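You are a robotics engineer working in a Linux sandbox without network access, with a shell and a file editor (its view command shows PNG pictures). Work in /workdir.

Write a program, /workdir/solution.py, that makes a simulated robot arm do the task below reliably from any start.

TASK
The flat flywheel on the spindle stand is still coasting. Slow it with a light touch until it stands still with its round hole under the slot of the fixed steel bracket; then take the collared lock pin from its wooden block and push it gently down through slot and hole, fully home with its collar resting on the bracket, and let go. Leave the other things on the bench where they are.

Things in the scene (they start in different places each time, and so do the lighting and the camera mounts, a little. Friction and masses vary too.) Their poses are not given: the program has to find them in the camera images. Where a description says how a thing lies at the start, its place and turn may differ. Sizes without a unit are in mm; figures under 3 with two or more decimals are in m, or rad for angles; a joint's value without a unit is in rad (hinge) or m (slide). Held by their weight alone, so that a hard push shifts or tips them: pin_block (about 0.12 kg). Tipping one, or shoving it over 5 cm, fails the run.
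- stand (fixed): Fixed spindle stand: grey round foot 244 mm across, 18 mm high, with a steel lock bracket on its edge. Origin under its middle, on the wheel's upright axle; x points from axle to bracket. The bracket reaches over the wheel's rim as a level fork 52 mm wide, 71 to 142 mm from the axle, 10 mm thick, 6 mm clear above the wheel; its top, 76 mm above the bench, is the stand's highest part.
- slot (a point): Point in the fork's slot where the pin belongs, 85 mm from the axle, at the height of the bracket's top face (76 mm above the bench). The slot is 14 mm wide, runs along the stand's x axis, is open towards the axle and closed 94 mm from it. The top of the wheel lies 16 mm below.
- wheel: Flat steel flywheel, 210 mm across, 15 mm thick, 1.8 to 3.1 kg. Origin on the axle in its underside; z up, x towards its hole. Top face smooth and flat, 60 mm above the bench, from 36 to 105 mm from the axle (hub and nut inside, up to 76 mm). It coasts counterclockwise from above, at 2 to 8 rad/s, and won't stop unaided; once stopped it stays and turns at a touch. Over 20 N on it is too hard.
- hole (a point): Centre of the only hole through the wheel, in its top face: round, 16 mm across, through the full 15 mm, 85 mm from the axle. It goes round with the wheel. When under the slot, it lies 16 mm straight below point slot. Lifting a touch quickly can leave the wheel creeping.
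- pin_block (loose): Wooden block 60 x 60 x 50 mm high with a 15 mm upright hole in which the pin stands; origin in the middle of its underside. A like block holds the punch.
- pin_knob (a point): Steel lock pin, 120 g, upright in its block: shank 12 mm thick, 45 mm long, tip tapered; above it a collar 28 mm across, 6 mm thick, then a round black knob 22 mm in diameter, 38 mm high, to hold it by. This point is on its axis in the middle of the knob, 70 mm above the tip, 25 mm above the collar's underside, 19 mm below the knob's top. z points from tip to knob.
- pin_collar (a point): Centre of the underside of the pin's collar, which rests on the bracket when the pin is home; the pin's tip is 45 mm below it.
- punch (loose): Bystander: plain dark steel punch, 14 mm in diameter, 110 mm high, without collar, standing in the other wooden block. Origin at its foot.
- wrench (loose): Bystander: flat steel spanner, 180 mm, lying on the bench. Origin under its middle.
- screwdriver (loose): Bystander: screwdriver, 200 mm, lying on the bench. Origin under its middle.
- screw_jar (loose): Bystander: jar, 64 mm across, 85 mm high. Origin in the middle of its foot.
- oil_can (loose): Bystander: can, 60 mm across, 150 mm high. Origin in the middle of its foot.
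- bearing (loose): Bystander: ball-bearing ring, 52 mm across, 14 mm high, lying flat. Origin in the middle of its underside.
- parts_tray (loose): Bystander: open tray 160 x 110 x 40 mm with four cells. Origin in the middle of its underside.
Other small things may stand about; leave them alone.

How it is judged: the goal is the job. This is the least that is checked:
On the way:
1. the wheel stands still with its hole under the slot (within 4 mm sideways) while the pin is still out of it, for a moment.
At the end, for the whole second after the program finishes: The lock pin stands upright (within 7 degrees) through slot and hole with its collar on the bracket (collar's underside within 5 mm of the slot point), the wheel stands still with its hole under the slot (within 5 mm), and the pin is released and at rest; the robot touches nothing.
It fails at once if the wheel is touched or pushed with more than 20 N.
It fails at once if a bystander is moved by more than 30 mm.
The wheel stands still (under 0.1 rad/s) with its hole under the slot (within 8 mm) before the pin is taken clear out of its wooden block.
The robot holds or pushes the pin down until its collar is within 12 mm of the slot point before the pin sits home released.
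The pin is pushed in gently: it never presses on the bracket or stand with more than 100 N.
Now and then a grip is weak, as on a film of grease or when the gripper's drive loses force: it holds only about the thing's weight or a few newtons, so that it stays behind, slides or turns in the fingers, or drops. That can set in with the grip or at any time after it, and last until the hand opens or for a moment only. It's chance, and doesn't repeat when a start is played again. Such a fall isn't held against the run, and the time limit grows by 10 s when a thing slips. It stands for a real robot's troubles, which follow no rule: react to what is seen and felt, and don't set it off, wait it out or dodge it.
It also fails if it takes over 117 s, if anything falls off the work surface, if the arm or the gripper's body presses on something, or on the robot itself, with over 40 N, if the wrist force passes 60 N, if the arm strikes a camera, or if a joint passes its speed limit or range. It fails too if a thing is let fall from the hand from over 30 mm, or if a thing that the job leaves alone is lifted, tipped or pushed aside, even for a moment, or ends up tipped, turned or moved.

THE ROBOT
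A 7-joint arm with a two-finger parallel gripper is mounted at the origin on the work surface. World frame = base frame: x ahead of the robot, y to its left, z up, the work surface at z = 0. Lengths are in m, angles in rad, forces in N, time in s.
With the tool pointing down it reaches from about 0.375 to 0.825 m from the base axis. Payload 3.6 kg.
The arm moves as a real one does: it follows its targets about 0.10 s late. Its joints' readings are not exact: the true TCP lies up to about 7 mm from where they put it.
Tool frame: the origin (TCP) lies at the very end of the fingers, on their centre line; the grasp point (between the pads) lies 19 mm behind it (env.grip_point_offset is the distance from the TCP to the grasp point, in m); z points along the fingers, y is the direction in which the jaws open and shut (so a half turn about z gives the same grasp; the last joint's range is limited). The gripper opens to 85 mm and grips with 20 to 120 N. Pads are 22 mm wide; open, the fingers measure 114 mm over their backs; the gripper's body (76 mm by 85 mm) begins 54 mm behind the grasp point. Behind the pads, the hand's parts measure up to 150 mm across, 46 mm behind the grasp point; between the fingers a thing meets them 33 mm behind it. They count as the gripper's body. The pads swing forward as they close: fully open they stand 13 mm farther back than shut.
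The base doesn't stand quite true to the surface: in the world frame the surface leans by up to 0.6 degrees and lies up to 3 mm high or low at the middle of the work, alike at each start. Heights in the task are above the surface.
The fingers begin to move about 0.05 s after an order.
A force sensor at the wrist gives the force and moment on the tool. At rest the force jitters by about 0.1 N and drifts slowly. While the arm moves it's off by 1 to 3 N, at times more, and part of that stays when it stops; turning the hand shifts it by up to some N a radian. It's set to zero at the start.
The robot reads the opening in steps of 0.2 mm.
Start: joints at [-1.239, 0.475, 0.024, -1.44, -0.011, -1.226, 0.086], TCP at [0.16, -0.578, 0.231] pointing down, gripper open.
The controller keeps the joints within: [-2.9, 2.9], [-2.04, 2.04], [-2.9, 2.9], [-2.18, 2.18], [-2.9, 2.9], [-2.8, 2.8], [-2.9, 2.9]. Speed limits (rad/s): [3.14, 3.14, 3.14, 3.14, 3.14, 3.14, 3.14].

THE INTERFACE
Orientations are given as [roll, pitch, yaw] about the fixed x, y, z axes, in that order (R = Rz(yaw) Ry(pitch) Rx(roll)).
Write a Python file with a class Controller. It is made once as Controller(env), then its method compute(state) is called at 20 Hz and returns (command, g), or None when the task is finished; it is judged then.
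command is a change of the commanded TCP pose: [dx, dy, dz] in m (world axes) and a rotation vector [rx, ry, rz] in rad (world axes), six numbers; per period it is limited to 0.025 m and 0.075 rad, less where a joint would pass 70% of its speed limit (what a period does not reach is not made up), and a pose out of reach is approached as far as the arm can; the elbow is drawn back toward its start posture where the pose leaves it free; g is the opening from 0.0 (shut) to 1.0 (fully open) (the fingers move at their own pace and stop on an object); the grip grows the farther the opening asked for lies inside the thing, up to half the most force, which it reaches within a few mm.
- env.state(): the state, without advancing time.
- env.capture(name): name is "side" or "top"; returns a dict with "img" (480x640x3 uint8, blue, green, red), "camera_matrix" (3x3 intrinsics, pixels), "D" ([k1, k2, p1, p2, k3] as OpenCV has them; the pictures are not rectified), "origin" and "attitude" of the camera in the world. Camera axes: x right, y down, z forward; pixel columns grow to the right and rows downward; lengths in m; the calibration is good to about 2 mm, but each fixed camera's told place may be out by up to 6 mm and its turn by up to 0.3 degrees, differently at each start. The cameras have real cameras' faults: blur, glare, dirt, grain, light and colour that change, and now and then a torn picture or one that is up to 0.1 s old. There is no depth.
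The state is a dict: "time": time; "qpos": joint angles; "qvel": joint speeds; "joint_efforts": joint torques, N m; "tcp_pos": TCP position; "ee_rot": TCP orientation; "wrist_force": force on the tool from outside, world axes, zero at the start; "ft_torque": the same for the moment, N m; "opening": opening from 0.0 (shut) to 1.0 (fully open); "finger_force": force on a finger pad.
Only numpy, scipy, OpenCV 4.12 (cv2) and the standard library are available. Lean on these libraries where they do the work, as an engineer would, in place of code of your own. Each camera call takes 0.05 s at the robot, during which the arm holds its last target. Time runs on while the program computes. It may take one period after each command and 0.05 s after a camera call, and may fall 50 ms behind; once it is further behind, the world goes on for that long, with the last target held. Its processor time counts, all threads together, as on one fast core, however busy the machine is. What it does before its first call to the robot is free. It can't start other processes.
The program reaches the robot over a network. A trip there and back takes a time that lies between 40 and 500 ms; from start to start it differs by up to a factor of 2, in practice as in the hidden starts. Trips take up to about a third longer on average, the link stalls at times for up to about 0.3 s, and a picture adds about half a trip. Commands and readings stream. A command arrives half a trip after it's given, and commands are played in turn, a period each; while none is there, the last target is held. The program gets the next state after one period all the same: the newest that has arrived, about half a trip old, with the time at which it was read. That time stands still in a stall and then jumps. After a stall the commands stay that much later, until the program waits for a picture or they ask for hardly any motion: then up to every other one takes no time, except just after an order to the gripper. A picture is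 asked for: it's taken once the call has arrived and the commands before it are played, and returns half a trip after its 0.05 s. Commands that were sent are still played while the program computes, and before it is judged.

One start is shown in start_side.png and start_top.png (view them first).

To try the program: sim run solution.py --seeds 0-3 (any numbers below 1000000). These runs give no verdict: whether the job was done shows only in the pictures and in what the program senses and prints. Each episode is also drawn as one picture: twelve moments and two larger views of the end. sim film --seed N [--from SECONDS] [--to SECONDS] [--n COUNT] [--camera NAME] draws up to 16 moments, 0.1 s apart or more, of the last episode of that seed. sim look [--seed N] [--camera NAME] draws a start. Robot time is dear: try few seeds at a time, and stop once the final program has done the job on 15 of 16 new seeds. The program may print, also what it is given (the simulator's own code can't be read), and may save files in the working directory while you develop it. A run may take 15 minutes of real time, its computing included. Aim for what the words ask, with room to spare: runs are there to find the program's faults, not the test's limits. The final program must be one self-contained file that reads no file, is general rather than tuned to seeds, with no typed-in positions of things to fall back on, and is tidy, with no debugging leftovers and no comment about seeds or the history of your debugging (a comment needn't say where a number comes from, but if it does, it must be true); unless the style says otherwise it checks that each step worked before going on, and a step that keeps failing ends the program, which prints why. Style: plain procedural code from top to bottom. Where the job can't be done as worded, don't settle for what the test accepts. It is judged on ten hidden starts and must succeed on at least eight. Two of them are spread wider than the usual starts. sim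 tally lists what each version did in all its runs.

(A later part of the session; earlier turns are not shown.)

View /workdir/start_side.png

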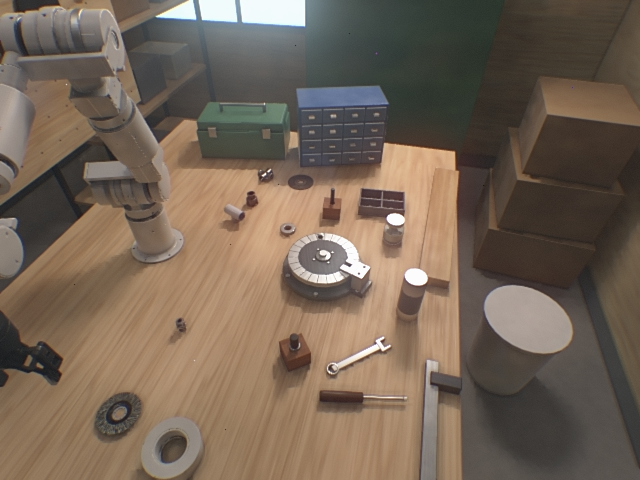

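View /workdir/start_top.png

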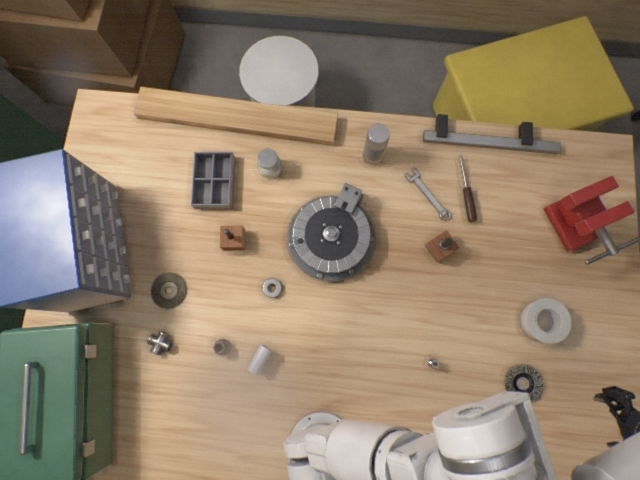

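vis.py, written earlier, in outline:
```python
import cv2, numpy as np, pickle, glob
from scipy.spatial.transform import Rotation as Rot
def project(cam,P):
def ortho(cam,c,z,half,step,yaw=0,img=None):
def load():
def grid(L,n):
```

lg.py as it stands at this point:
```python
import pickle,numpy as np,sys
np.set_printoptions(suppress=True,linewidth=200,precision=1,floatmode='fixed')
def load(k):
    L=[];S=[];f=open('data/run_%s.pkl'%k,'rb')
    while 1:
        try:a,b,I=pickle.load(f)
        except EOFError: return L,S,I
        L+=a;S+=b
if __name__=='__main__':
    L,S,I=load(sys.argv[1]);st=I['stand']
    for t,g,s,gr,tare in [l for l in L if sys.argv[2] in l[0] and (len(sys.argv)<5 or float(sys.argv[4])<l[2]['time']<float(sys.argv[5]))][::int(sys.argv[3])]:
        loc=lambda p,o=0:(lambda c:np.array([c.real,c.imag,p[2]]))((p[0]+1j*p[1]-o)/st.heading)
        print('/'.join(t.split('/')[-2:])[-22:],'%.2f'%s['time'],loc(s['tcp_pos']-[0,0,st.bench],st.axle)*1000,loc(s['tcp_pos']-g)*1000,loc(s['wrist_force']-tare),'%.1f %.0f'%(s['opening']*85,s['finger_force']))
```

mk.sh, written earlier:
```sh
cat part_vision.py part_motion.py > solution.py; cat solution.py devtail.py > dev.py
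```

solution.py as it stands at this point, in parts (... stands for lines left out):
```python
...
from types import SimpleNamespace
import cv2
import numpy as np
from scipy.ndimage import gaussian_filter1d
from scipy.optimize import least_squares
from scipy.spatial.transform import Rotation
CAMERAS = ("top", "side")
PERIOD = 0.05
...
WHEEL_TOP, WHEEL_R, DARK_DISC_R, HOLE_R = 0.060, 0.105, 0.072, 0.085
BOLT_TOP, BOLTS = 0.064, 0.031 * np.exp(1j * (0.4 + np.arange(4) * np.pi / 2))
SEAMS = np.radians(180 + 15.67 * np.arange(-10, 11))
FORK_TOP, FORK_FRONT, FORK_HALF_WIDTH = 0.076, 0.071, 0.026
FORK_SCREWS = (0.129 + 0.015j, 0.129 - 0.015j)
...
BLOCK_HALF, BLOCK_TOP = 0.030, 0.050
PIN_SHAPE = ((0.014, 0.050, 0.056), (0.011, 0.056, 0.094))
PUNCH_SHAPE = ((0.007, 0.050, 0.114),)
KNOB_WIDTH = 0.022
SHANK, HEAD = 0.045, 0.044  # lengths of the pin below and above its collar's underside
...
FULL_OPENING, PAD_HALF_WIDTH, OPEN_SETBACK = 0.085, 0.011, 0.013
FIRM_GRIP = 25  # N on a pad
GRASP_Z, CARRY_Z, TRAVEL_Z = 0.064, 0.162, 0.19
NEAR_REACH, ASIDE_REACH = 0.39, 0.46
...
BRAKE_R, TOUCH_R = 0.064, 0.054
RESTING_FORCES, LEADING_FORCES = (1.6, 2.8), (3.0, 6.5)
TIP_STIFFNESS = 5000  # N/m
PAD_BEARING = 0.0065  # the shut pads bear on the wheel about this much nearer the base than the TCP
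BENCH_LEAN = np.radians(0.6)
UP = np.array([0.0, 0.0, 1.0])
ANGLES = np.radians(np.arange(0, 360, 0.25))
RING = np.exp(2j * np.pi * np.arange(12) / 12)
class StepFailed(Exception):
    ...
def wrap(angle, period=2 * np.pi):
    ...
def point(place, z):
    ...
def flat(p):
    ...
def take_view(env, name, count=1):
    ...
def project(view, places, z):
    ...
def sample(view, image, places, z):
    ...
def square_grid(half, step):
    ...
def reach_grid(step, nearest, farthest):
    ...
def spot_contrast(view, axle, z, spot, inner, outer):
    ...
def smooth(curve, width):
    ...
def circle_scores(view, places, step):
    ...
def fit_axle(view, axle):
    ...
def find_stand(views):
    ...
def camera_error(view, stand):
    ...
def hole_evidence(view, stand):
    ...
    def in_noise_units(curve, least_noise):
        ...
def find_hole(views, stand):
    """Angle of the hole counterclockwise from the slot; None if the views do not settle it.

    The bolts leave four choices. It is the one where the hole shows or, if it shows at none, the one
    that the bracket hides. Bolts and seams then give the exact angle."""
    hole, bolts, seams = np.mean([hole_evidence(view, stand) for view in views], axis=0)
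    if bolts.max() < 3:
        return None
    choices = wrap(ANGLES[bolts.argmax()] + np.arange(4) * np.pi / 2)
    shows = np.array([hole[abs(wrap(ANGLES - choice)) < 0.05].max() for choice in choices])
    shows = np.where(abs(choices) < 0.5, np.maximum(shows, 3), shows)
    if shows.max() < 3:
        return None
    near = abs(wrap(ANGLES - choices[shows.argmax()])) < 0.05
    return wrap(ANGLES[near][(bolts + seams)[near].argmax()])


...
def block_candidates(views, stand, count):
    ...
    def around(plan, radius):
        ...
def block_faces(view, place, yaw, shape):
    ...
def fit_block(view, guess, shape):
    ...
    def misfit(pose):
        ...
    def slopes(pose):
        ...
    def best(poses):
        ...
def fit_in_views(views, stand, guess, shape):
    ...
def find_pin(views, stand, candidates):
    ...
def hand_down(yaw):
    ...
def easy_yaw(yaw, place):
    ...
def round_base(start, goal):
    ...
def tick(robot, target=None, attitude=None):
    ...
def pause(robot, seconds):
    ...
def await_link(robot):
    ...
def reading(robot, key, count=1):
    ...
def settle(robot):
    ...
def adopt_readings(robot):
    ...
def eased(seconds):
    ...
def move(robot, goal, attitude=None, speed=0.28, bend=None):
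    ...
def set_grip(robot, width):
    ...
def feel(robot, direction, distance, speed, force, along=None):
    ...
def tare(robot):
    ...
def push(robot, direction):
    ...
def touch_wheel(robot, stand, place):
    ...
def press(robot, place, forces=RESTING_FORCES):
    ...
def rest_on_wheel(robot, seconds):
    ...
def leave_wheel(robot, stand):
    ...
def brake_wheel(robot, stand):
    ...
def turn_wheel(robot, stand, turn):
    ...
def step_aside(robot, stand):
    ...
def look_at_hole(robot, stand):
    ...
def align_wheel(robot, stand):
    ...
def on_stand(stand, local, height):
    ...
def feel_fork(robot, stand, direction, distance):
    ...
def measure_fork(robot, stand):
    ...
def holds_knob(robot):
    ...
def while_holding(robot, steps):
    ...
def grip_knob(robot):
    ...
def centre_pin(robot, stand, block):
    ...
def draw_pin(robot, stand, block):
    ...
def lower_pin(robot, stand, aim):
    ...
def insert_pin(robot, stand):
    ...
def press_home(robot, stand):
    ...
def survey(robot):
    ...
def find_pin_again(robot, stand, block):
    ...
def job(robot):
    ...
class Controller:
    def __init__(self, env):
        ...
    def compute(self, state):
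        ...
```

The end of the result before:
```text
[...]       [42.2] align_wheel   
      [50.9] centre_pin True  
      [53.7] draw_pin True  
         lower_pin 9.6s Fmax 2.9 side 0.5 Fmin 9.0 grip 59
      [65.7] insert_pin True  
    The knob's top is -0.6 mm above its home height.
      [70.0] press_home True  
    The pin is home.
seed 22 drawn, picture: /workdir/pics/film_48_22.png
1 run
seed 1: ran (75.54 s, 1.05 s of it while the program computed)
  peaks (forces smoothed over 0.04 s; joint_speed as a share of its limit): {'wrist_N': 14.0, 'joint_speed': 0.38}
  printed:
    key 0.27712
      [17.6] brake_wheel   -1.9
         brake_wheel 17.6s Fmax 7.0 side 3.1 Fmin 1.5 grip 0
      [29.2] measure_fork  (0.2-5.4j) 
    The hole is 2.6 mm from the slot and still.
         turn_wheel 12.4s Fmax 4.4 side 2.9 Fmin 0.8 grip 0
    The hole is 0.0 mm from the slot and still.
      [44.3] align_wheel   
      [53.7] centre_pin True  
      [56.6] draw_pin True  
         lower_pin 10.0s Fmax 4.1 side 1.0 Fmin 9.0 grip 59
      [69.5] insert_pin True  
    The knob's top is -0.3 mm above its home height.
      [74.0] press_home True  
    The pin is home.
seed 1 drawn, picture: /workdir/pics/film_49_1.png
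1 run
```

```bash
cd /workdir; sed -i 's/if bolts.max() < 3:/if bolts.max() < 2.5:/' part_vision.py; sh mk.sh; awk 'length>120' solution.py; wc -l solution.py; sed -n '1,50p;/moving and feeling/,$p' solution.py
```

```bash
cd /workdir; sim run solution.py --seeds 1000-1007 | grep -v printed
```

```text
814 solution.py
"""Stop the flywheel with its hole under the bracket's slot and lock it with the pin.

Places on the bench are complex numbers x + iy (m), so that a product with exp(ia) turns them by a.
The steps of the job are generators that yield one robot command a period; job() runs them in order.
"""
from types import SimpleNamespace

import cv2
import numpy as np
from scipy.ndimage import gaussian_filter1d
from scipy.optimize import least_squares
from scipy.spatial.transform import Rotation

CAMERAS = ("top", "side")
PERIOD = 0.05

# Wheel and stand; heights are above the bench.
WHEEL_TOP, WHEEL_R, DARK_DISC_R, HOLE_R = 0.060, 0.105, 0.072, 0.085
BOLT_TOP, BOLTS = 0.064, 0.031 * np.exp(1j * (0.4 + np.arange(4) * np.pi / 2))
SEAMS = np.radians(180 + 15.67 * np.arange(-10, 11))
FORK_TOP, FORK_FRONT, FORK_HALF_WIDTH = 0.076, 0.071, 0.026
FORK_SCREWS = (0.129 + 0.015j, 0.129 - 0.015j)

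# Blocks, and what stands in them as cylinders (radius, bottom, top).
BLOCK_HALF, BLOCK_TOP = 0.030, 0.050
PIN_SHAPE = ((0.014, 0.050, 0.056), (0.011, 0.056, 0.094))
PUNCH_SHAPE = ((0.007, 0.050, 0.114),)
KNOB_WIDTH = 0.022
SHANK, HEAD = 0.045, 0.044  # lengths of the pin below and above its collar's underside

# The hand and where it goes.
FULL_OPENING, PAD_HALF_WIDTH, OPEN_SETBACK = 0.085, 0.011, 0.013
FIRM_GRIP = 25  # N on a pad
GRASP_Z, CARRY_Z, TRAVEL_Z = 0.064, 0.162, 0.19
NEAR_REACH, ASIDE_REACH = 0.39, 0.46

# Touching the wheel. Above about 5 N the arm yields, and then springs sideways when it lifts off.
BRAKE_R, TOUCH_R = 0.064, 0.054
RESTING_FORCES, LEADING_FORCES = (1.6, 2.8), (3.0, 6.5)
TIP_STIFFNESS = 5000  # N/m
PAD_BEARING = 0.0065  # the shut pads bear on the wheel about this much nearer the base than the TCP
BENCH_LEAN = np.radians(0.6)

UP = np.array([0.0, 0.0, 1.0])
ANGLES = np.radians(np.arange(0, 360, 0.25))
RING = np.exp(2j * np.pi * np.arange(12) / 12)


class StepFailed(Exception):
    """A step of the job cannot be done; the message says why."""
# ---------------------------------------------------------------- moving and feeling

def hand_down(yaw):
    """The tool pointing down; its jaws open at right angles to the direction `yaw`."""
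    return Rotation.from_euler("xyz", [np.pi, 0, yaw])


def easy_yaw(yaw, place):
    """Of the two yaws that give the same grasp, the one nearer the middle of the last joint's range."""
    return np.angle(place) + wrap(yaw - np.angle(place), np.pi)


def round_base(start, goal):
    """A point for a long move to bend towards, so that it arches and keeps its distance from the base."""
    half = np.angle(flat(goal) / flat(start)) / 2
    radius = (abs(flat(start)) + abs(flat(goal))) / 2 / max(np.cos(half), 0.7)
    return point(radius * np.exp(1j * (np.angle(flat(start)) + half)), max(start[2], goal[2]) + 0.02)


def tick(robot, target=None, attitude=None):
    """One control period, which takes the commanded pose to the one given."""
    target = robot.target if target is None else target
    attitude = robot.attitude if attitude is None else attitude
    command = np.r_[target - robot.target, (attitude * robot.attitude.inv()).as_rotvec()]
    robot.target, robot.attitude = target, attitude
    yield command, robot.grip


def pause(robot, seconds):
    """Hold still until the readings have moved on by this long."""
    for _ in range(round(seconds / PERIOD)):
        yield from tick(robot)
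        yield from await_link(robot)


def await_link(robot):
    """Hold still while the link stalls."""
    while robot.states[-1]["time"] == robot.states[-2]["time"]:
        yield from tick(robot)


def reading(robot, key, count=1):
    """The mean of the latest readings."""
    return np.mean([state[key] for state in robot.states[-count:]], axis=0)


def settle(robot):
    """Wait until the arm is at rest on its target, making up any motion that it has missed."""
    goal = robot.target
    for _ in range(3):
        for _ in range(30):
            yield from pause(robot, PERIOD)
            here = reading(robot, "tcp_pos")
            if np.linalg.norm(here - goal) < 0.004 and np.linalg.norm(here - reading(robot, "tcp_pos", 5)) < 0.0005:
                return
        robot.target = here
        yield from move(robot, goal)
    raise StepFailed(f"the arm does not reach {np.round(goal, 3)}")


def adopt_readings(robot):
    """The readings differ a little from the commanded place; once they are steady, count as they do."""
    yield from settle(robot)
    for _ in range(60):
        yield from pause(robot, PERIOD)
        if np.ptp([state["tcp_pos"] for state in robot.states[-12:]], axis=0).max() < 0.0003:
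            break
    robot.target = reading(robot, "tcp_pos", 4)


def eased(seconds):
    """Shares of a motion that starts and ends smoothly, one for each period."""
    count = max(int(np.ceil(seconds / PERIOD)), 2)
    return (1 - np.cos(np.pi * np.arange(1, count + 1) / count)) / 2


def move(robot, goal, attitude=None, speed=0.28, bend=None):
    """Move the tool to the goal, straight or on a curve that bends towards the point `bend`."""
    start, start_attitude = robot.target, robot.attitude
    bend = (start + goal) / 2 if bend is None else bend
    turn = np.zeros(3) if attitude is None else (attitude * start_attitude.inv()).as_rotvec()
    length = 2 * max(np.linalg.norm(bend - start), np.linalg.norm(goal - bend))
    angle = np.linalg.norm(turn - UP * np.angle(flat(goal) / flat(start)))
    way = np.linalg.norm(bend - start) + np.linalg.norm(goal - bend)
    for s in eased(max((length + way) / 2 / speed, 2.2 * np.sqrt(way), angle / 1.1, 0.8 * np.sqrt(angle),
                       np.linalg.norm(turn) / 0.9)):
        yield from tick(robot, (1 - s) ** 2 * start + 2 * s * (1 - s) * bend + s ** 2 * goal,
                        Rotation.from_rotvec(s * turn) * start_attitude)


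def set_grip(robot, width):
    """Order an opening and wait until the fingers have stopped."""
    before, robot.grip = reading(robot, "opening"), width / FULL_OPENING
    for _ in range(40):
        yield from pause(robot, PERIOD)
        now = reading(robot, "opening")
        stopped = abs(now - before) > 0.02 and abs(now - reading(robot, "opening", 4)) < 0.003
        if stopped or abs(now - robot.grip) < 0.02:
            return


def feel(robot, direction, distance, speed, force, along=None):
    """Creep until the tool pushes with this much force, in its own direction or `along` another.
    Returns whether it did."""
    for _ in range(int(np.ceil(distance / (speed * PERIOD)))):
        yield from tick(robot, robot.target + direction * speed * PERIOD)
        yield from await_link(robot)
        if push(robot, direction if along is None else along) > force:
            return True
    return False


def tare(robot):
    """Come to rest and count forces from here."""
    yield from settle(robot)
    robot.tare = reading(robot, "wrist_force", 3)


def push(robot, direction):
    """The force that the tool exerts in this direction."""
    return (robot.tare - reading(robot, "wrist_force", 2)) @ direction


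# ---------------------------------------------------------------- the wheel

def touch_wheel(robot, stand, place):
    """Put the shut fingertips lightly on the wheel.

    They come in at a slant, away from the base, so that the joints already run as they will in a stroke."""
    robot.grip = 0.0
    slant = point(0.5 * place / abs(place), -1)
    known = min(stand.touches, key=lambda touch: abs(flat(touch) - place), default=None)
    spot = point(place, WHEEL_TOP if known is None else known[2])
    above = spot - 0.04 * slant
    yield from move(robot, above, stand.hand, bend=round_base(robot.target, above))
    if known is None:
        yield from move(robot, spot - 0.012 * slant, speed=0.06)
        yield from adopt_readings(robot)
        yield from tare(robot)
        met = yield from feel(robot, slant, 0.030, 0.003, 0.8, along=-UP)
    else:
        doubt = 0.0006 + BENCH_LEAN * abs(flat(known) - place)
        yield from move(robot, spot - 0.003 * slant, speed=0.06)
        yield from tare(robot)
        met = ((yield from feel(robot, slant, 0.003 - doubt, 0.003, 0.6, along=-UP))
               or (yield from feel(robot, slant, 0.007, 0.0008, 0.6, along=-UP)))
    if not met:
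        raise StepFailed("the fingers do not meet the wheel")


def press(robot, place, forces=RESTING_FORCES):
    """One period of keeping the pressure on the wheel within a band; only a hard one is eased quickly."""
    force = push(robot, -UP)
    rise = min(0.0003 * (force - np.clip(force, *forces)), 0.0002) + 0.001 * max(force - 11, 0)
    yield from tick(robot, point(place, robot.target[2] + rise * PERIOD))


def rest_on_wheel(robot, seconds):
    """Stay in place until the fingertips have rested on the wheel for this long without a break."""
    rested = 0
    for _ in range(200):
        yield from press(robot, flat(robot.target))
        yield from await_link(robot)
        rested = rested + PERIOD if push(robot, -UP) > 0.9 else 0
        if rested >= seconds:
            return
    raise StepFailed("the fingertips do not stay on the wheel")


def leave_wheel(robot, stand):
    """Note the wheel's height here, ease off slowly so as not to set it creeping, and rise clear."""
    touching = reading(robot, "tcp_pos")
    stand.touches.append(touching + UP * push(robot, -UP) / TIP_STIFFNESS)
    stand.bench = stand.touches[-1][2] - WHEEL_TOP
    while reading(robot, "tcp_pos")[2] < touching[2] + 0.0004 or push(robot, -UP) > 1.0:
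        if robot.target[2] > touching[2] + 0.006:
            break
        speed = 0.003 if push(robot, -UP) > 5 else 0.0012
        yield from tick(robot, robot.target + speed * PERIOD * UP)
    yield from move(robot, robot.target + 0.03 * UP)


def brake_wheel(robot, stand):
    """Rest the fingertips on the wheel until its drag has died away; this also gives the bench's height."""
    spots = BRAKE_R * stand.heading * np.exp(1j * ANGLES[abs(wrap(ANGLES)) > 1.3])
    spot = spots[abs(abs(stand.axle + spots) - NEAR_REACH).argmin()]
    yield from touch_wheel(robot, stand, stand.axle + spot)
    yield from rest_on_wheel(robot, 1.0)
    for _ in range(10):
        drag = push(robot, point(-1j * spot / BRAKE_R, 0))
        yield from rest_on_wheel(robot, 0.5)
        if drag < 0.6:
            break
    yield from leave_wheel(robot, stand)


def turn_wheel(robot, stand, turn):
    """Lead the wheel round by this angle, along the lane between the hub and the fork.

    A shoulder joint that reverses sticks for a moment, which presses the fingers down or lifts them off.
    So the stroke only ever leads away from the base. It ends straight beyond the axle, where the arm's
    play on lifting off points at the axle and cannot turn the wheel."""
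    turn -= np.arcsin(PAD_BEARING / TOUCH_R * np.sin(turn))
    end = TOUCH_R * stand.axle / abs(stand.axle)
    yield from touch_wheel(robot, stand, stand.axle + end * np.exp(-1j * turn))
    yield from rest_on_wheel(robot, 0.15)
    spot = flat(robot.target) - stand.axle
    forces = LEADING_FORCES if abs(turn) > 0.4 else RESTING_FORCES
    for angle in turn * eased(max(abs(turn) / 0.7, 0.4 + 2.2 * np.sqrt(abs(turn)))):
        yield from press(robot, stand.axle + spot * np.exp(1j * angle), forces)
    yield from rest_on_wheel(robot, 0.8)
    for _ in range(20):
        swing = flat(reading(robot, "tcp_pos") - reading(robot, "tcp_pos", 7))
        if abs((swing * TOUCH_R / end).imag) < 0.0001:
            break
        yield from rest_on_wheel(robot, PERIOD)
    yield from leave_wheel(robot, stand)


def step_aside(robot, stand):
    """Take the arm out of both cameras' sight of the wheel, away from the side camera."""
    away = -np.sign(np.angle(stand.side_camera / stand.axle))
    aside = ASIDE_REACH * np.exp(1j * (np.angle(stand.axle) + 0.6 * away))
    arch = point(0.7 * flat(robot.target) + 0.3 * aside, TRAVEL_Z + 0.03)
    yield from move(robot, point(aside, TRAVEL_Z), bend=arch)


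def look_at_hole(robot, stand):
    """The hole's angle from the slot, and whether the wheel stands still."""
    angles = []
    for _ in range(5):
        angle = find_hole([take_view(robot.env, name) for name in CAMERAS], stand)
        if angle is None:
            continue
        if angles and abs(wrap(angle - angles[-1])) < 0.014:
            return angle - wrap(angle - angles[-1]) / 2, True
        angles.append(angle)
        if len(angles) == 3:
            return angle, False
    raise StepFailed("the wheel's hole cannot be made out")


def align_wheel(robot, stand):
    """Look and turn until the wheel stands still with its hole under the slot."""
    for stroke in range(8):
        yield from step_aside(robot, stand)
        angle, still = look_at_hole(robot, stand)
        print(f"The hole is {1000 * HOLE_R * angle:.1f} mm from the slot and {'still' if still else 'moving'}.")
        if still and HOLE_R * abs(angle) < (0.0019 if stroke < 3 else 0.0025):
            return
        yield from turn_wheel(robot, stand, -angle)
    raise StepFailed("the wheel does not come to rest with its hole under the slot")


# ---------------------------------------------------------------- the bracket

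def on_stand(stand, local, height):
    return point(stand.axle + local * stand.heading, stand.bench + height)


def feel_fork(robot, stand, direction, distance):
    """Feel for the fork along a direction of the stand's frame; returns the tool's place there on touching."""
    way = point(direction * stand.heading, 0)
    yield from tare(robot)
    if not (yield from feel(robot, way, distance, 0.009, 2.5)):
        raise StepFailed("the fingers do not meet the bracket")
    touching = flat(reading(robot, "tcp_pos"))
    yield from move(robot, point(touching, robot.target[2]) - 0.004 * way)
    return (touching - stand.axle) / stand.heading


def measure_fork(robot, stand):
    """Correct the stand's place by touch: both flanks of the fork between the open pads, then its front."""
    low, high = FORK_TOP - 0.008, FORK_TOP + 0.012
    play = FULL_OPENING - 2 * FORK_HALF_WIDTH
    robot.grip = 1.0
    yield from move(robot, on_stand(stand, HOLE_R, high), stand.hand)
    yield from set_grip(robot, FULL_OPENING)
    yield from move(robot, on_stand(stand, HOLE_R, low - OPEN_SETBACK), speed=0.04)
    for _ in range(3):
        left = yield from feel_fork(robot, stand, 1j, play + 0.006)
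        yield from move(robot, on_stand(stand, left - 1j * (play - 0.005), low - OPEN_SETBACK))
        right = yield from feel_fork(robot, stand, -1j, 0.015)
        if abs((left - right).imag - play) < 0.004:
            break
    else:
        raise StepFailed("what the fingers feel is not as wide as the bracket")
    stand.axle += 0.5j * (left + right).imag * stand.heading

    before_prong = FORK_FRONT - PAD_HALF_WIDTH - 0.015 + 0.017j
    yield from move(robot, robot.target + (high - low + OPEN_SETBACK) * UP)
    robot.grip = 0.0
    yield from move(robot, on_stand(stand, before_prong, high))
    yield from set_grip(robot, 0)
    yield from move(robot, on_stand(stand, before_prong, low + 0.001), speed=0.03)
    front = yield from feel_fork(robot, stand, 1, 0.035)
    stand.axle += (front.real + PAD_HALF_WIDTH - FORK_FRONT) * stand.heading
    yield from move(robot, robot.target + (high - low) * UP)


# ---------------------------------------------------------------- the pin

def holds_knob(robot):
    """Whether the fingers, ordered narrower than the knob, are kept apart by it."""
    return abs(reading(robot, "opening") * FULL_OPENING - KNOB_WIDTH) < 0.004


def while_holding(robot, steps):
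    """Do the steps for as long as the knob stays between the fingers. Returns whether it did."""
    for command in steps:
        yield command
        if not holds_knob(robot):
            return False
    return True


def grip_knob(robot):
    """Close the fingers slowly. Returns whether they found the knob."""
    while robot.grip * FULL_OPENING > KNOB_WIDTH - 0.010:
        robot.grip -= 0.025
        yield from tick(robot)
    yield from pause(robot, 0.5)
    return holds_knob(robot)


def centre_pin(robot, stand, block):
    """Pinch the knob crosswise to the final grasp, so that it will sit in the middle of the pads."""
    robot.grip = 0.65
    crosswise = hand_down(easy_yaw(np.angle(stand.heading) + np.pi / 2, block))
    above = point(block, stand.bench + 0.14)
    yield from move(robot, above, crosswise, bend=round_base(robot.target, above))
    yield from move(robot, point(block, stand.bench + GRASP_Z), speed=0.09)
    yield from settle(robot)
    found = yield from grip_knob(robot)
    yield from set_grip(robot, 0.045)
    if found:
        yield from move(robot, robot.target, stand.hand)
    return found


def draw_pin(robot, stand, block):
    """Draw the pin out of its block, gripping anew if it stays behind. Returns whether it is in the hand."""
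    for _ in range(4):
        yield from move(robot, point(block, stand.bench + GRASP_Z), speed=0.05)
        yield from settle(robot)
        if not (yield from grip_knob(robot)):
            return False
        if reading(robot, "finger_force") > FIRM_GRIP:
            if (yield from while_holding(robot, move(robot, point(block, stand.bench + CARRY_Z), speed=0.07))):
                return True
            if reading(robot, "tcp_pos")[2] > stand.bench + GRASP_Z + SHANK + 0.02:
                return False
        print("The grip is weak and the pin is still in its block; gripping again.")
        yield from set_grip(robot, 0.045)
    raise StepFailed("the pin keeps slipping back into its block")


def lower_pin(robot, stand, aim):
    """Lower the pin over a place, giving way to side forces, until it meets something or is lost.
    Returns how far the hand then is above where the collar should seat."""
    home = stand.bench + FORK_TOP + GRASP_Z - BLOCK_TOP
    at_wheel = SHANK - (FORK_TOP - WHEEL_TOP)
    # Slowest where the tip could land on the wheel and where the collar seats.
    heights, speeds = zip((0.003, 0.004), (0.007, 0.010), (at_wheel - 0.012, 0.010), (at_wheel - 0.008, 0.004),
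                          (at_wheel + 0.003, 0.004), (at_wheel + 0.006, 0.009), (SHANK, 0.009), (SHANK + 0.006, 0.015))
    while robot.target[2] > home - 0.012 and push(robot, -UP) < 3.5 and holds_knob(robot):
        side = -push(robot, np.array([1, 1j, 0]))
        if abs(side) > 1.5:
            drift = 0.002 * side / abs(side)
            aim += drift * PERIOD
        else:
            drift = 0.6 * (aim - flat(reading(robot, "tcp_pos")))
        sink = np.interp(robot.target[2] - home, heights, speeds)
        yield from tick(robot, robot.target + PERIOD * point(drift, -sink))
        yield from await_link(robot)
    return reading(robot, "tcp_pos")[2] - home


def insert_pin(robot, stand):
    """Carry the pin to the slot and push it home. Returns False if it is lost before it is over the slot."""
    carry = move(robot, on_stand(stand, HOLE_R, CARRY_Z), speed=0.22, bend=on_stand(stand, 0, CARRY_Z))
    if not (yield from while_holding(robot, carry)):
        return False
    last = np.inf
    for offset in (0, -0.002, 0.002, -0.004, 0.004, -0.001 + 0.002j, -0.001 - 0.002j):
        aim = flat(on_stand(stand, HOLE_R + offset, 0))
        yield from move(robot, point(aim, robot.target[2]))
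        yield from tare(robot)
        short = yield from lower_pin(robot, stand, aim)
        # A pin that has slid down in the fingers seats early, at the same height each time.
        seated = short < 0.019 or (short < 0.034 and abs(short - last) < 0.001)
        if seated or not holds_knob(robot):
            return True
        print(f"The pin stops {1000 * short:.0f} mm short; trying a little to one side.")
        last = short
        yield from move(robot, robot.target + 0.012 * UP)
    raise StepFailed("the pin does not go through slot and hole")


def press_home(robot, stand):
    """Let go and press lightly on the knob's top. Returns whether that is as low as it is when home."""
    top = FORK_TOP + HEAD
    over = max(robot.target[2] - stand.bench, top + 0.008)
    yield from set_grip(robot, 0.045)
    yield from move(robot, on_stand(stand, HOLE_R, over), speed=0.06)
    yield from set_grip(robot, 0)
    yield from tare(robot)
    met = yield from feel(robot, -UP, over - top + 0.008, 0.006, 3.0)
    proud = reading(robot, "tcp_pos")[2] - stand.bench - top
    yield from move(robot, robot.target + 0.04 * UP)
    yield from settle(robot)
    print(f"The knob's top is {1000 * proud:.1f} mm above its home height." if met else "No knob is felt at the slot.")
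    return met and abs(proud) < 0.003


# ---------------------------------------------------------------- the job

def survey(robot):
    """Find the stand and the block that holds the pin."""
    for _ in range(4):
        views = [take_view(robot.env, name, 3) for name in CAMERAS]
        stand = find_stand(views)
        block = stand and find_pin(views, stand, block_candidates(views, stand, 5))
        if block is not None:
            stand.side_camera = flat(views[CAMERAS.index("side")].origin)
            stand.hand = hand_down(easy_yaw(np.angle(stand.heading), stand.axle))
            stand.bench, stand.touches = 0.0, []
            return stand, block
    raise StepFailed("the stand and the pin cannot both be made out")


def find_pin_again(robot, stand, block):
    """Draw back and look whether a pin that was missed or lost stands in its block."""
    robot.grip = 0.65
    yield from move(robot, point(flat(robot.target), TRAVEL_Z))
    yield from move(robot, robot.start, robot.start_attitude, bend=round_base(robot.target, robot.start))
    for _ in range(2):
        views = [take_view(robot.env, name, 3) for name in CAMERAS]
        nearby = [found for found in block_candidates(views, stand, 5) if abs(found[0] - block) < 0.05]
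        place = find_pin(views, stand, nearby)
        if place is not None:
            over_wheel = on_stand(stand, 0, TRAVEL_Z)
            yield from move(robot, over_wheel, stand.hand, bend=round_base(robot.target, over_wheel))
            return place
    raise StepFailed("the pin is not in the hand, the slot or its block, and a lying pin cannot be taken up")


def job(robot):
    stand, block = survey(robot)
    from_axle = block - stand.axle
    yield from brake_wheel(robot, stand)
    yield from measure_fork(robot, stand)
    block = stand.axle + from_axle
    for _ in range(3):
        yield from align_wheel(robot, stand)
        if ((yield from centre_pin(robot, stand, block)) and (yield from draw_pin(robot, stand, block))
                and (yield from insert_pin(robot, stand)) and (yield from press_home(robot, stand))):
            print("The pin is home.")
            return
        print("The pin was missed or lost; looking for it.")
        block = yield from find_pin_again(robot, stand, block)
    raise StepFailed("the pin keeps getting lost on its way to the slot")


class Controller:
    def __init__(self, env):
        state = env.state()
        start, attitude = np.array(state["tcp_pos"]), Rotation.from_euler("xyz", state["ee_rot"])
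        self.robot = SimpleNamespace(env=env, states=[state], grip=1.0, tare=np.zeros(3),
                                     start=start, start_attitude=attitude, target=start, attitude=attitude)
        self.steps = job(self.robot)

    def compute(self, state):
        self.robot.states = self.robot.states[-20:] + [state]
        try:
            return next(self.steps, None)
        except StepFailed as failure:
            print(f"Giving up: {failure}.")
            return None
```

```text
seed 1000: ran (92.08 s, 0.62 s of it while the program computed)
  peaks (forces smoothed over 0.04 s; joint_speed as a share of its limit): {'wrist_N': 12.86, 'joint_speed': 0.45}
    The hole is 200.6 mm from the slot and still.
    The hole is -4.8 mm from the slot and still.
    The hole is 0.0 mm from the slot and still.
    The grip is weak and the pin is still in its block; gripping again.
    The grip is weak and the pin is still in its block; gripping again.
    The knob's top is -0.4 mm above its home height.
    The pin is home.
seed 1001: ran (90.59 s, 0.84 s of it while the program computed)
  peaks (forces smoothed over 0.04 s; joint_speed as a share of its limit): {'wrist_N': 15.41, 'joint_speed': 0.47}
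    The hole is 143.2 mm from the slot and still.
    The hole is -6.7 mm from the slot and still.
    The hole is 0.2 mm from the slot and still.
    The knob's top is -0.4 mm above its home height.
    The pin is home.
seed 1002: ran (76.21 s, 1.18 s of it while the program computed)
  peaks (forces smoothed over 0.04 s; joint_speed as a share of its limit): {'wrist_N': 15.31, 'joint_speed': 0.38}
    The hole is -73.8 mm from the slot and still.
    The hole is 1.1 mm from the slot and still.
    The knob's top is -0.5 mm above its home height.
    The pin is home.
seed 1003: ran (88.98 s, 1.15 s of it while the program computed)
  peaks (forces smoothed over 0.04 s; joint_speed as a share of its limit): {'wrist_N': 15.82, 'joint_speed': 0.41}
    The hole is -47.1 mm from the slot and still.
    The hole is 23.4 mm from the slot and moving.
    The hole is -0.4 mm from the slot and still.
    The knob's top is -0.6 mm above its home height.
    The pin is home.
seed 1004: ran (73.41 s, 0.79 s of it while the program computed)
  peaks (forces smoothed over 0.04 s; joint_speed as a share of its limit): {'wrist_N': 15.08, 'joint_speed': 0.38}
    The hole is -28.9 mm from the slot and still.
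    The hole is -0.4 mm from the slot and still.
    The knob's top is -0.6 mm above its home height.
    The pin is home.
seed 1005: ran (72.21 s, 0.55 s of it while the program computed)
  peaks (forces smoothed over 0.04 s; joint_speed as a share of its limit): {'wrist_N': 13.21, 'joint_speed': 0.38}
    The hole is 62.9 mm from the slot and still.
    The hole is -1.9 mm from the slot and still.
    The knob's top is -0.6 mm above its home height.
    The pin is home.
seed 1006: ran (83.78 s, 0.66 s of it while the program computed)
  peaks (forces smoothed over 0.04 s; joint_speed as a share of its limit): {'wrist_N': 12.32, 'joint_speed': 0.44}
    The hole is -221.0 mm from the slot and still.
    The hole is 3.3 mm from the slot and still.
    The hole is 0.0 mm from the slot and still.
    The knob's top is -0.4 mm above its home height.
    The pin is home.
seed 1007: ran (87.73 s, 0.88 s of it while the program computed)
  peaks (forces smoothed over 0.04 s; joint_speed as a share of its limit): {'wrist_N': 16.55, 'joint_speed': 0.46}
    The hole is 240.3 mm from the slot and still.
    The hole is -3.3 mm from the slot and still.
    The hole is 0.4 mm from the slot and still.
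    The knob's top is -0.3 mm above its home height.
    The pin is home.
seed 1000 drawn, picture: /workdir/pics/film_57_1000.png
seed 1001 drawn, picture: /workdir/pics/film_57_1001.png
seed 1002 drawn, picture: /workdir/pics/film_57_1002.png
seed 1003 drawn, picture: /workdir/pics/film_57_1003.png
seed 1004 drawn, picture: /workdir/pics/film_57_1004.png
seed 1005 drawn, picture: /workdir/pics/film_57_1005.png
seed 1006 drawn, picture: /workdir/pics/film_57_1006.png
seed 1007 drawn, picture: /workdir/pics/film_57_1007.png
8 run
```

```bash
cd /workdir; ls pics | grep _10; if ! ls pics | grep -q _1015; then sim run solution.py --seeds 1008-1015 | grep -v printed; fi; python3 - <<'E'
import cv2,glob
from vis import grid
F=sorted(glob.glob('pics/film_*_10[01][0-9].png'),key=lambda f:f[-8:]);T=[]
for f in F:
    im=cv2.imread(f)[675:,600:][150:400,170:450];im=cv2.resize(im,None,fx=1.7,fy=1.7,interpolation=cv2.INTER_CUBIC);cv2.putText(im,f[-8:-4],(5,415),0,.7,(0,0,0),2);T.append(im)
cv2.imwrite('a.png',grid(T,4))
E
```

View /workdir/a.png

```text
film_40_10.png
film_57_1000.png
film_57_1001.png
film_57_1002.png
film_57_1003.png
film_57_1004.png
film_57_1005.png
film_57_1006.png
film_57_1007.png
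seed 1008: ran (72.27 s, 0.93 s of it while the program computed)
  peaks (forces smoothed over 0.04 s; joint_speed as a share of its limit): {'wrist_N': 12.53, 'joint_speed': 0.38}
    The hole is 42.7 mm from the slot and still.
    The hole is -0.4 mm from the slot and still.
    The knob's top is -0.5 mm above its home height.
    The pin is home.
seed 1009: ran (88.8 s, 0.7 s of it while the program computed)
  peaks (forces smoothed over 0.04 s; joint_speed as a share of its limit): {'wrist_N': 15.24, 'joint_speed': 0.43}
    The hole is 232.5 mm from the slot and still.
    The hole is -10.4 mm from the slot and still.
    The hole is 0.0 mm from the slot and still.
    The knob's top is -0.6 mm above its home height.
    The pin is home.
seed 1010: ran (87.54 s, 0.59 s of it while the program computed)
  peaks (forces smoothed over 0.04 s; joint_speed as a share of its limit): {'wrist_N': 12.8, 'joint_speed': 0.39}
    The hole is -120.2 mm from the slot and still.
    The hole is -3.7 mm from the slot and still.
    The hole is 0.4 mm from the slot and still.
    The knob's top is -0.2 mm above its home height.
    The pin is home.
seed 1011: ran (75.83 s, 0.84 s of it while the program computed)
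  peaks (forces smoothed over 0.04 s; joint_speed as a share of its limit): {'wrist_N': 14.55, 'joint_speed': 0.45}
    The hole is -40.1 mm from the slot and still.
    The hole is 1.1 mm from the slot and still.
    The knob's top is -0.1 mm above its home height.
    The pin is home.
seed 1012: ran (77.59 s, 0.92 s of it while the program computed)
  peaks (forces smoothed over 0.04 s; joint_speed as a share of its limit): {'wrist_N': 18.48, 'joint_speed': 0.39}
    The hole is -140.2 mm from the slot and still.
    The hole is -1.9 mm from the slot and still.
    The knob's top is -0.4 mm above its home height.
    The pin is home.
seed 1013: ran (88.48 s, 0.92 s of it while the program computed)
  peaks (forces smoothed over 0.04 s; joint_speed as a share of its limit): {'wrist_N': 14.24, 'joint_speed': 0.39}
    The hole is 117.2 mm from the slot and still.
    The hole is -4.1 mm from the slot and still.
    The hole is -0.0 mm from the slot and still.
    The knob's top is -0.6 mm above its home height.
    The pin is home.
seed 1014: ran (76.9 s, 0.96 s of it while the program computed)
  peaks (forces smoothed over 0.04 s; joint_speed as a share of its limit): {'wrist_N': 13.3, 'joint_speed': 0.39}
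    The hole is 9.3 mm from the slot and still.
    The hole is 0.4 mm from the slot and still.
    The knob's top is -0.3 mm above its home height.
    The pin is home.
seed 1015: ran (90.36 s, 0.57 s of it while the program computed)
  peaks (forces smoothed over 0.04 s; joint_speed as a share of its limit): {'wrist_N': 12.18, 'joint_speed': 0.45}
    The hole is -191.4 mm from the slot and still.
    The hole is 54.5 mm from the slot and still.
    The hole is 0.0 mm from the slot and still.
    The knob's top is -0.5 mm above its home height.
    The pin is home.
seed 1008 drawn, picture: /workdir/pics/film_65_1008.png
seed 1009 drawn, picture: /workdir/pics/film_65_1009.png
seed 1010 drawn, picture: /workdir/pics/film_65_1010.png
seed 1011 drawn, picture: /workdir/pics/film_65_1011.png
seed 1012 drawn, picture: /workdir/pics/film_65_1012.png
seed 1013 drawn, picture: /workdir/pics/film_65_1013.png
seed 1014 drawn, picture: /workdir/pics/film_65_1014.png
seed 1015 drawn, picture: /workdir/pics/film_65_1015.png
8 run
```

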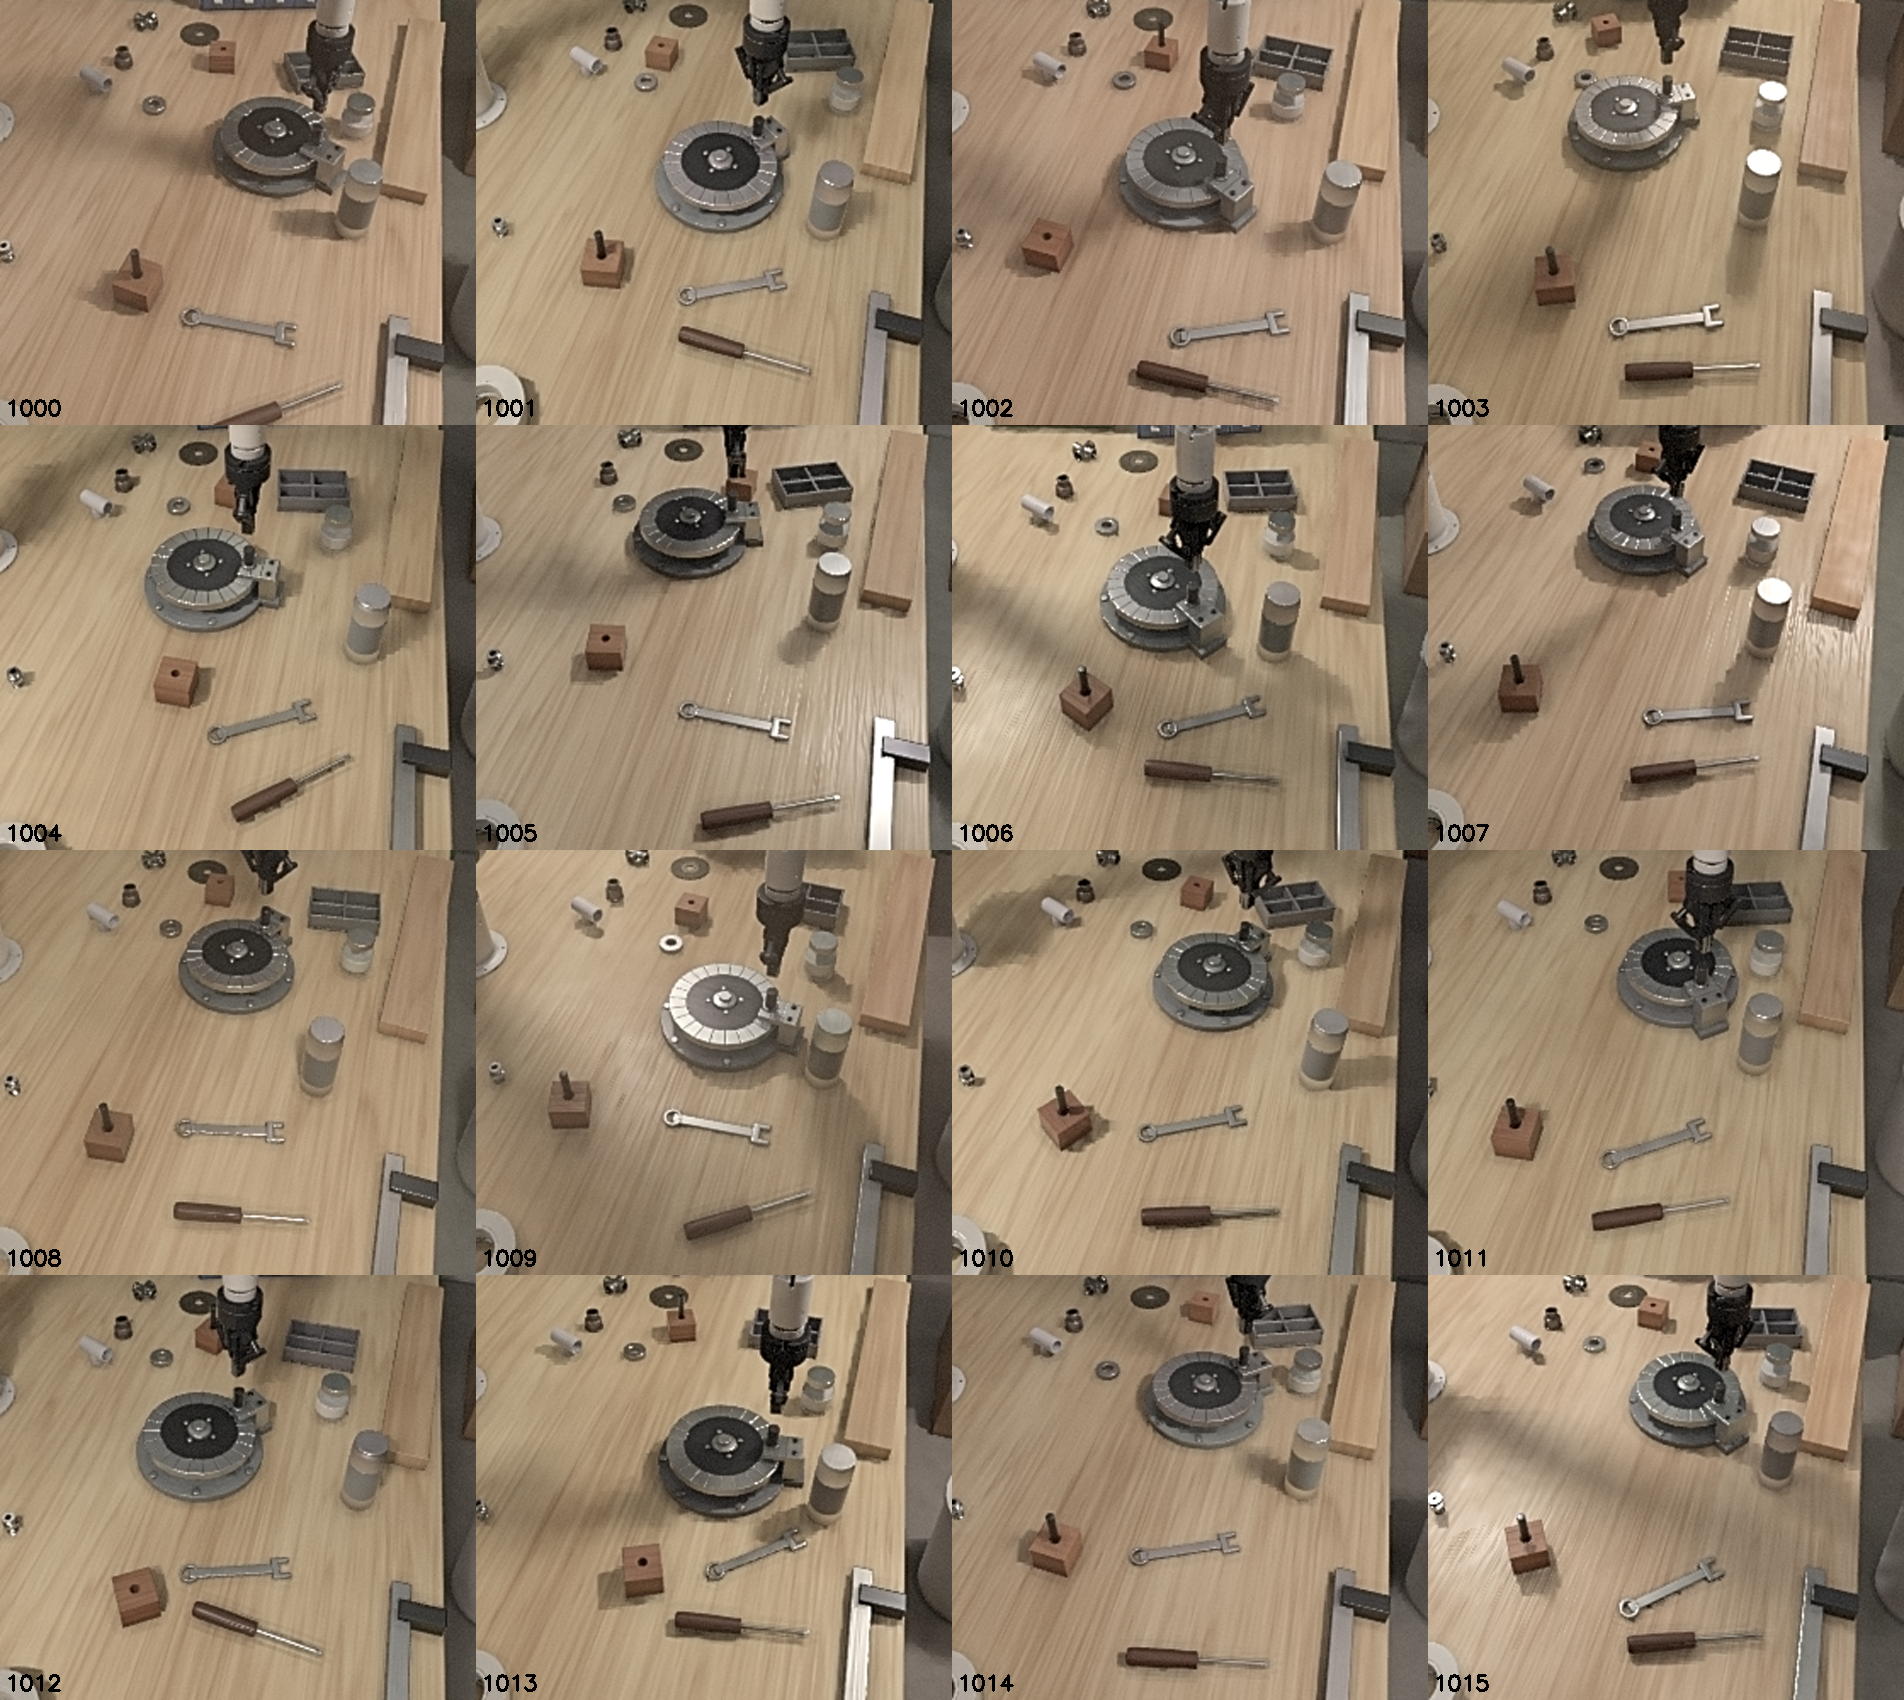

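```bash
cd /workdir; sim tally; python3 - <<'E'
from lg import *
for k in '0.29061 0.28562 0.30132 0.30638 0.30692 0.26576 0.28354 0.27222 0.27712'.split():
    L,S,I=load(k);o={}
    for t in('brake_wheel','turn_wheel','measure_fork','centre_pin','draw_pin','insert_pin','press_home'):
        o[t]=round(max(float(np.linalg.norm(l[2]['wrist_force'])) for l in L if t in l[0]),1)
    print(o)
E
grep -n -i -E 'seed|open\(|pickle|debug' solution.py; python3 -m py_compile solution.py && echo ok
```

```text
version 1, probe0.py: 4 runs, on seeds 0-3; peak wrist force 0 N, highest fall 0 mm, largest shift of a thing to be left alone 0 mm
version 2, probe1.py: 20 runs, on seeds 4-23; peak wrist force 0 N, highest fall 0 mm, largest shift of a thing to be left alone 0 mm
version 3, probe2.py: 1 runs, on seeds 1; peak wrist force 11 N, highest fall 0 mm, largest shift of a thing to be left alone 0 mm
version 4, dev.py: 3 runs, on seeds 0-2; peak wrist force 19 N, highest fall 0 mm, largest shift of a thing to be left alone 3 mm
version 5, dev.py: 4 runs, on seeds 1-4; peak wrist force 17 N, highest fall 0 mm, largest shift of a thing to be left alone 3 mm
version 6, dev2.py: 2 runs, on seeds 3-4; peak wrist force 16 N, highest fall 0 mm, largest shift of a thing to be left alone 0 mm
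version 7, dev.py: 6 runs, on seeds 5-10; peak wrist force 19 N, highest fall 0 mm, largest shift of a thing to be left alone 2 mm
version 8, dev.py: 6 runs, on seeds 11-16; peak wrist force 16 N, highest fall 0 mm, largest shift of a thing to be left alone 4 mm
version 9, dev2.py: 1 runs, on seeds 23; peak wrist force 14 N, highest fall 0 mm, largest shift of a thing to be left alone 3 mm
version 10, dev.py: 2 runs, on seeds 1,22; peak wrist force 14 N, highest fall 0 mm, largest shift of a thing to be left alone 2 mm
version 11, solution.py as it stands: 16 runs, on seeds 1000-1015; peak wrist force 18 N, highest fall 0 mm, largest shift of a thing to be left alone 3 mm
{'brake_wheel': 6.3, 'turn_wheel': 6.6, 'measure_fork': 14.7, 'centre_pin': 4.4, 'draw_pin': 2.7, 'insert_pin': 3.7, 'press_home': 14.1}
{'brake_wheel': 6.4, 'turn_wheel': 5.0, 'measure_fork': 12.9, 'centre_pin': 5.3, 'draw_pin': 7.5, 'insert_pin': 2.8, 'press_home': 13.3}
{'brake_wheel': 6.9, 'turn_wheel': 4.1, 'measure_fork': 16.1, 'centre_pin': 6.9, 'draw_pin': 5.4, 'insert_pin': 2.8, 'press_home': 12.4}
{'brake_wheel': 6.9, 'turn_wheel': 8.7, 'measure_fork': 11.5, 'centre_pin': 3.9, 'draw_pin': 5.7, 'insert_pin': 2.2, 'press_home': 10.3}
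{'brake_wheel': 6.1, 'turn_wheel': 6.8, 'measure_fork': 14.2, 'centre_pin': 6.1, 'draw_pin': 2.2, 'insert_pin': 2.4, 'press_home': 13.3}
{'brake_wheel': 5.8, 'turn_wheel': 12.1, 'measure_fork': 15.2, 'centre_pin': 3.1, 'draw_pin': 7.3, 'insert_pin': 2.7, 'press_home': 15.5}
{'brake_wheel': 7.3, 'turn_wheel': 4.8, 'measure_fork': 15.7, 'centre_pin': 6.0, 'draw_pin': 8.1, 'insert_pin': 3.5, 'press_home': 13.0}
{'brake_wheel': 5.4, 'turn_wheel': 5.9, 'measure_fork': 11.7, 'centre_pin': 5.2, 'draw_pin': 8.2, 'insert_pin': 4.6, 'press_home': 14.4}
{'brake_wheel': 8.8, 'turn_wheel': 6.1, 'measure_fork': 16.3, 'centre_pin': 6.1, 'draw_pin': 8.5, 'insert_pin': 5.9, 'press_home': 14.9}
ok
```

```bash
cd /workdir; python3 - <<'E'
from lg import *
import cv2
from vis import grid
T=[]
for k in '0.28113 0.27276 0.26342 0.27758 0.29193 0.27355'.split():
    L,S,I=load(k);t=[c['img'] for c in S if c['name']=='top']
    def g(x):
        x=np.log(np.mean(x,0).mean(2)+15);return cv2.GaussianBlur(x,(0,0),1)-cv2.GaussianBlur(x,(0,0),8)
    d=abs(g(t[:3])-g(t[-2:]));im=t[0]//2;im[...,2]=np.clip(im[...,2]+(d-.03).clip(0)*3000,0,255);T.append(cv2.resize(im[100:400,120:560],None,fx=1.4,fy=1.4))
cv2.imwrite('a.png',grid(T,3))
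E
```

View /workdir/a.png

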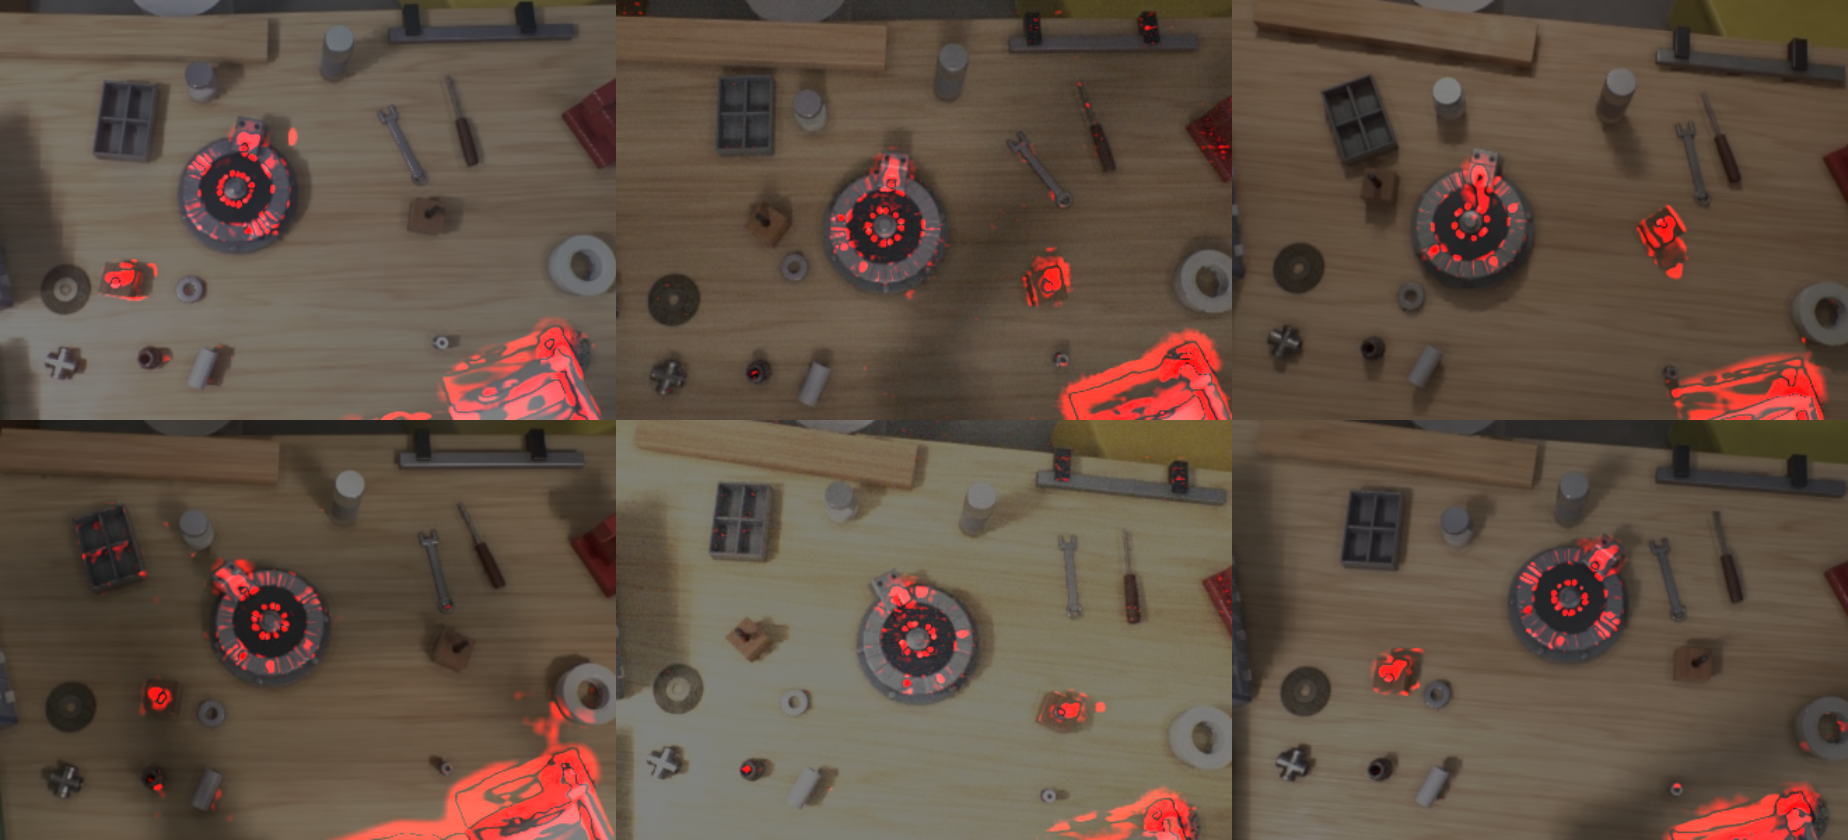

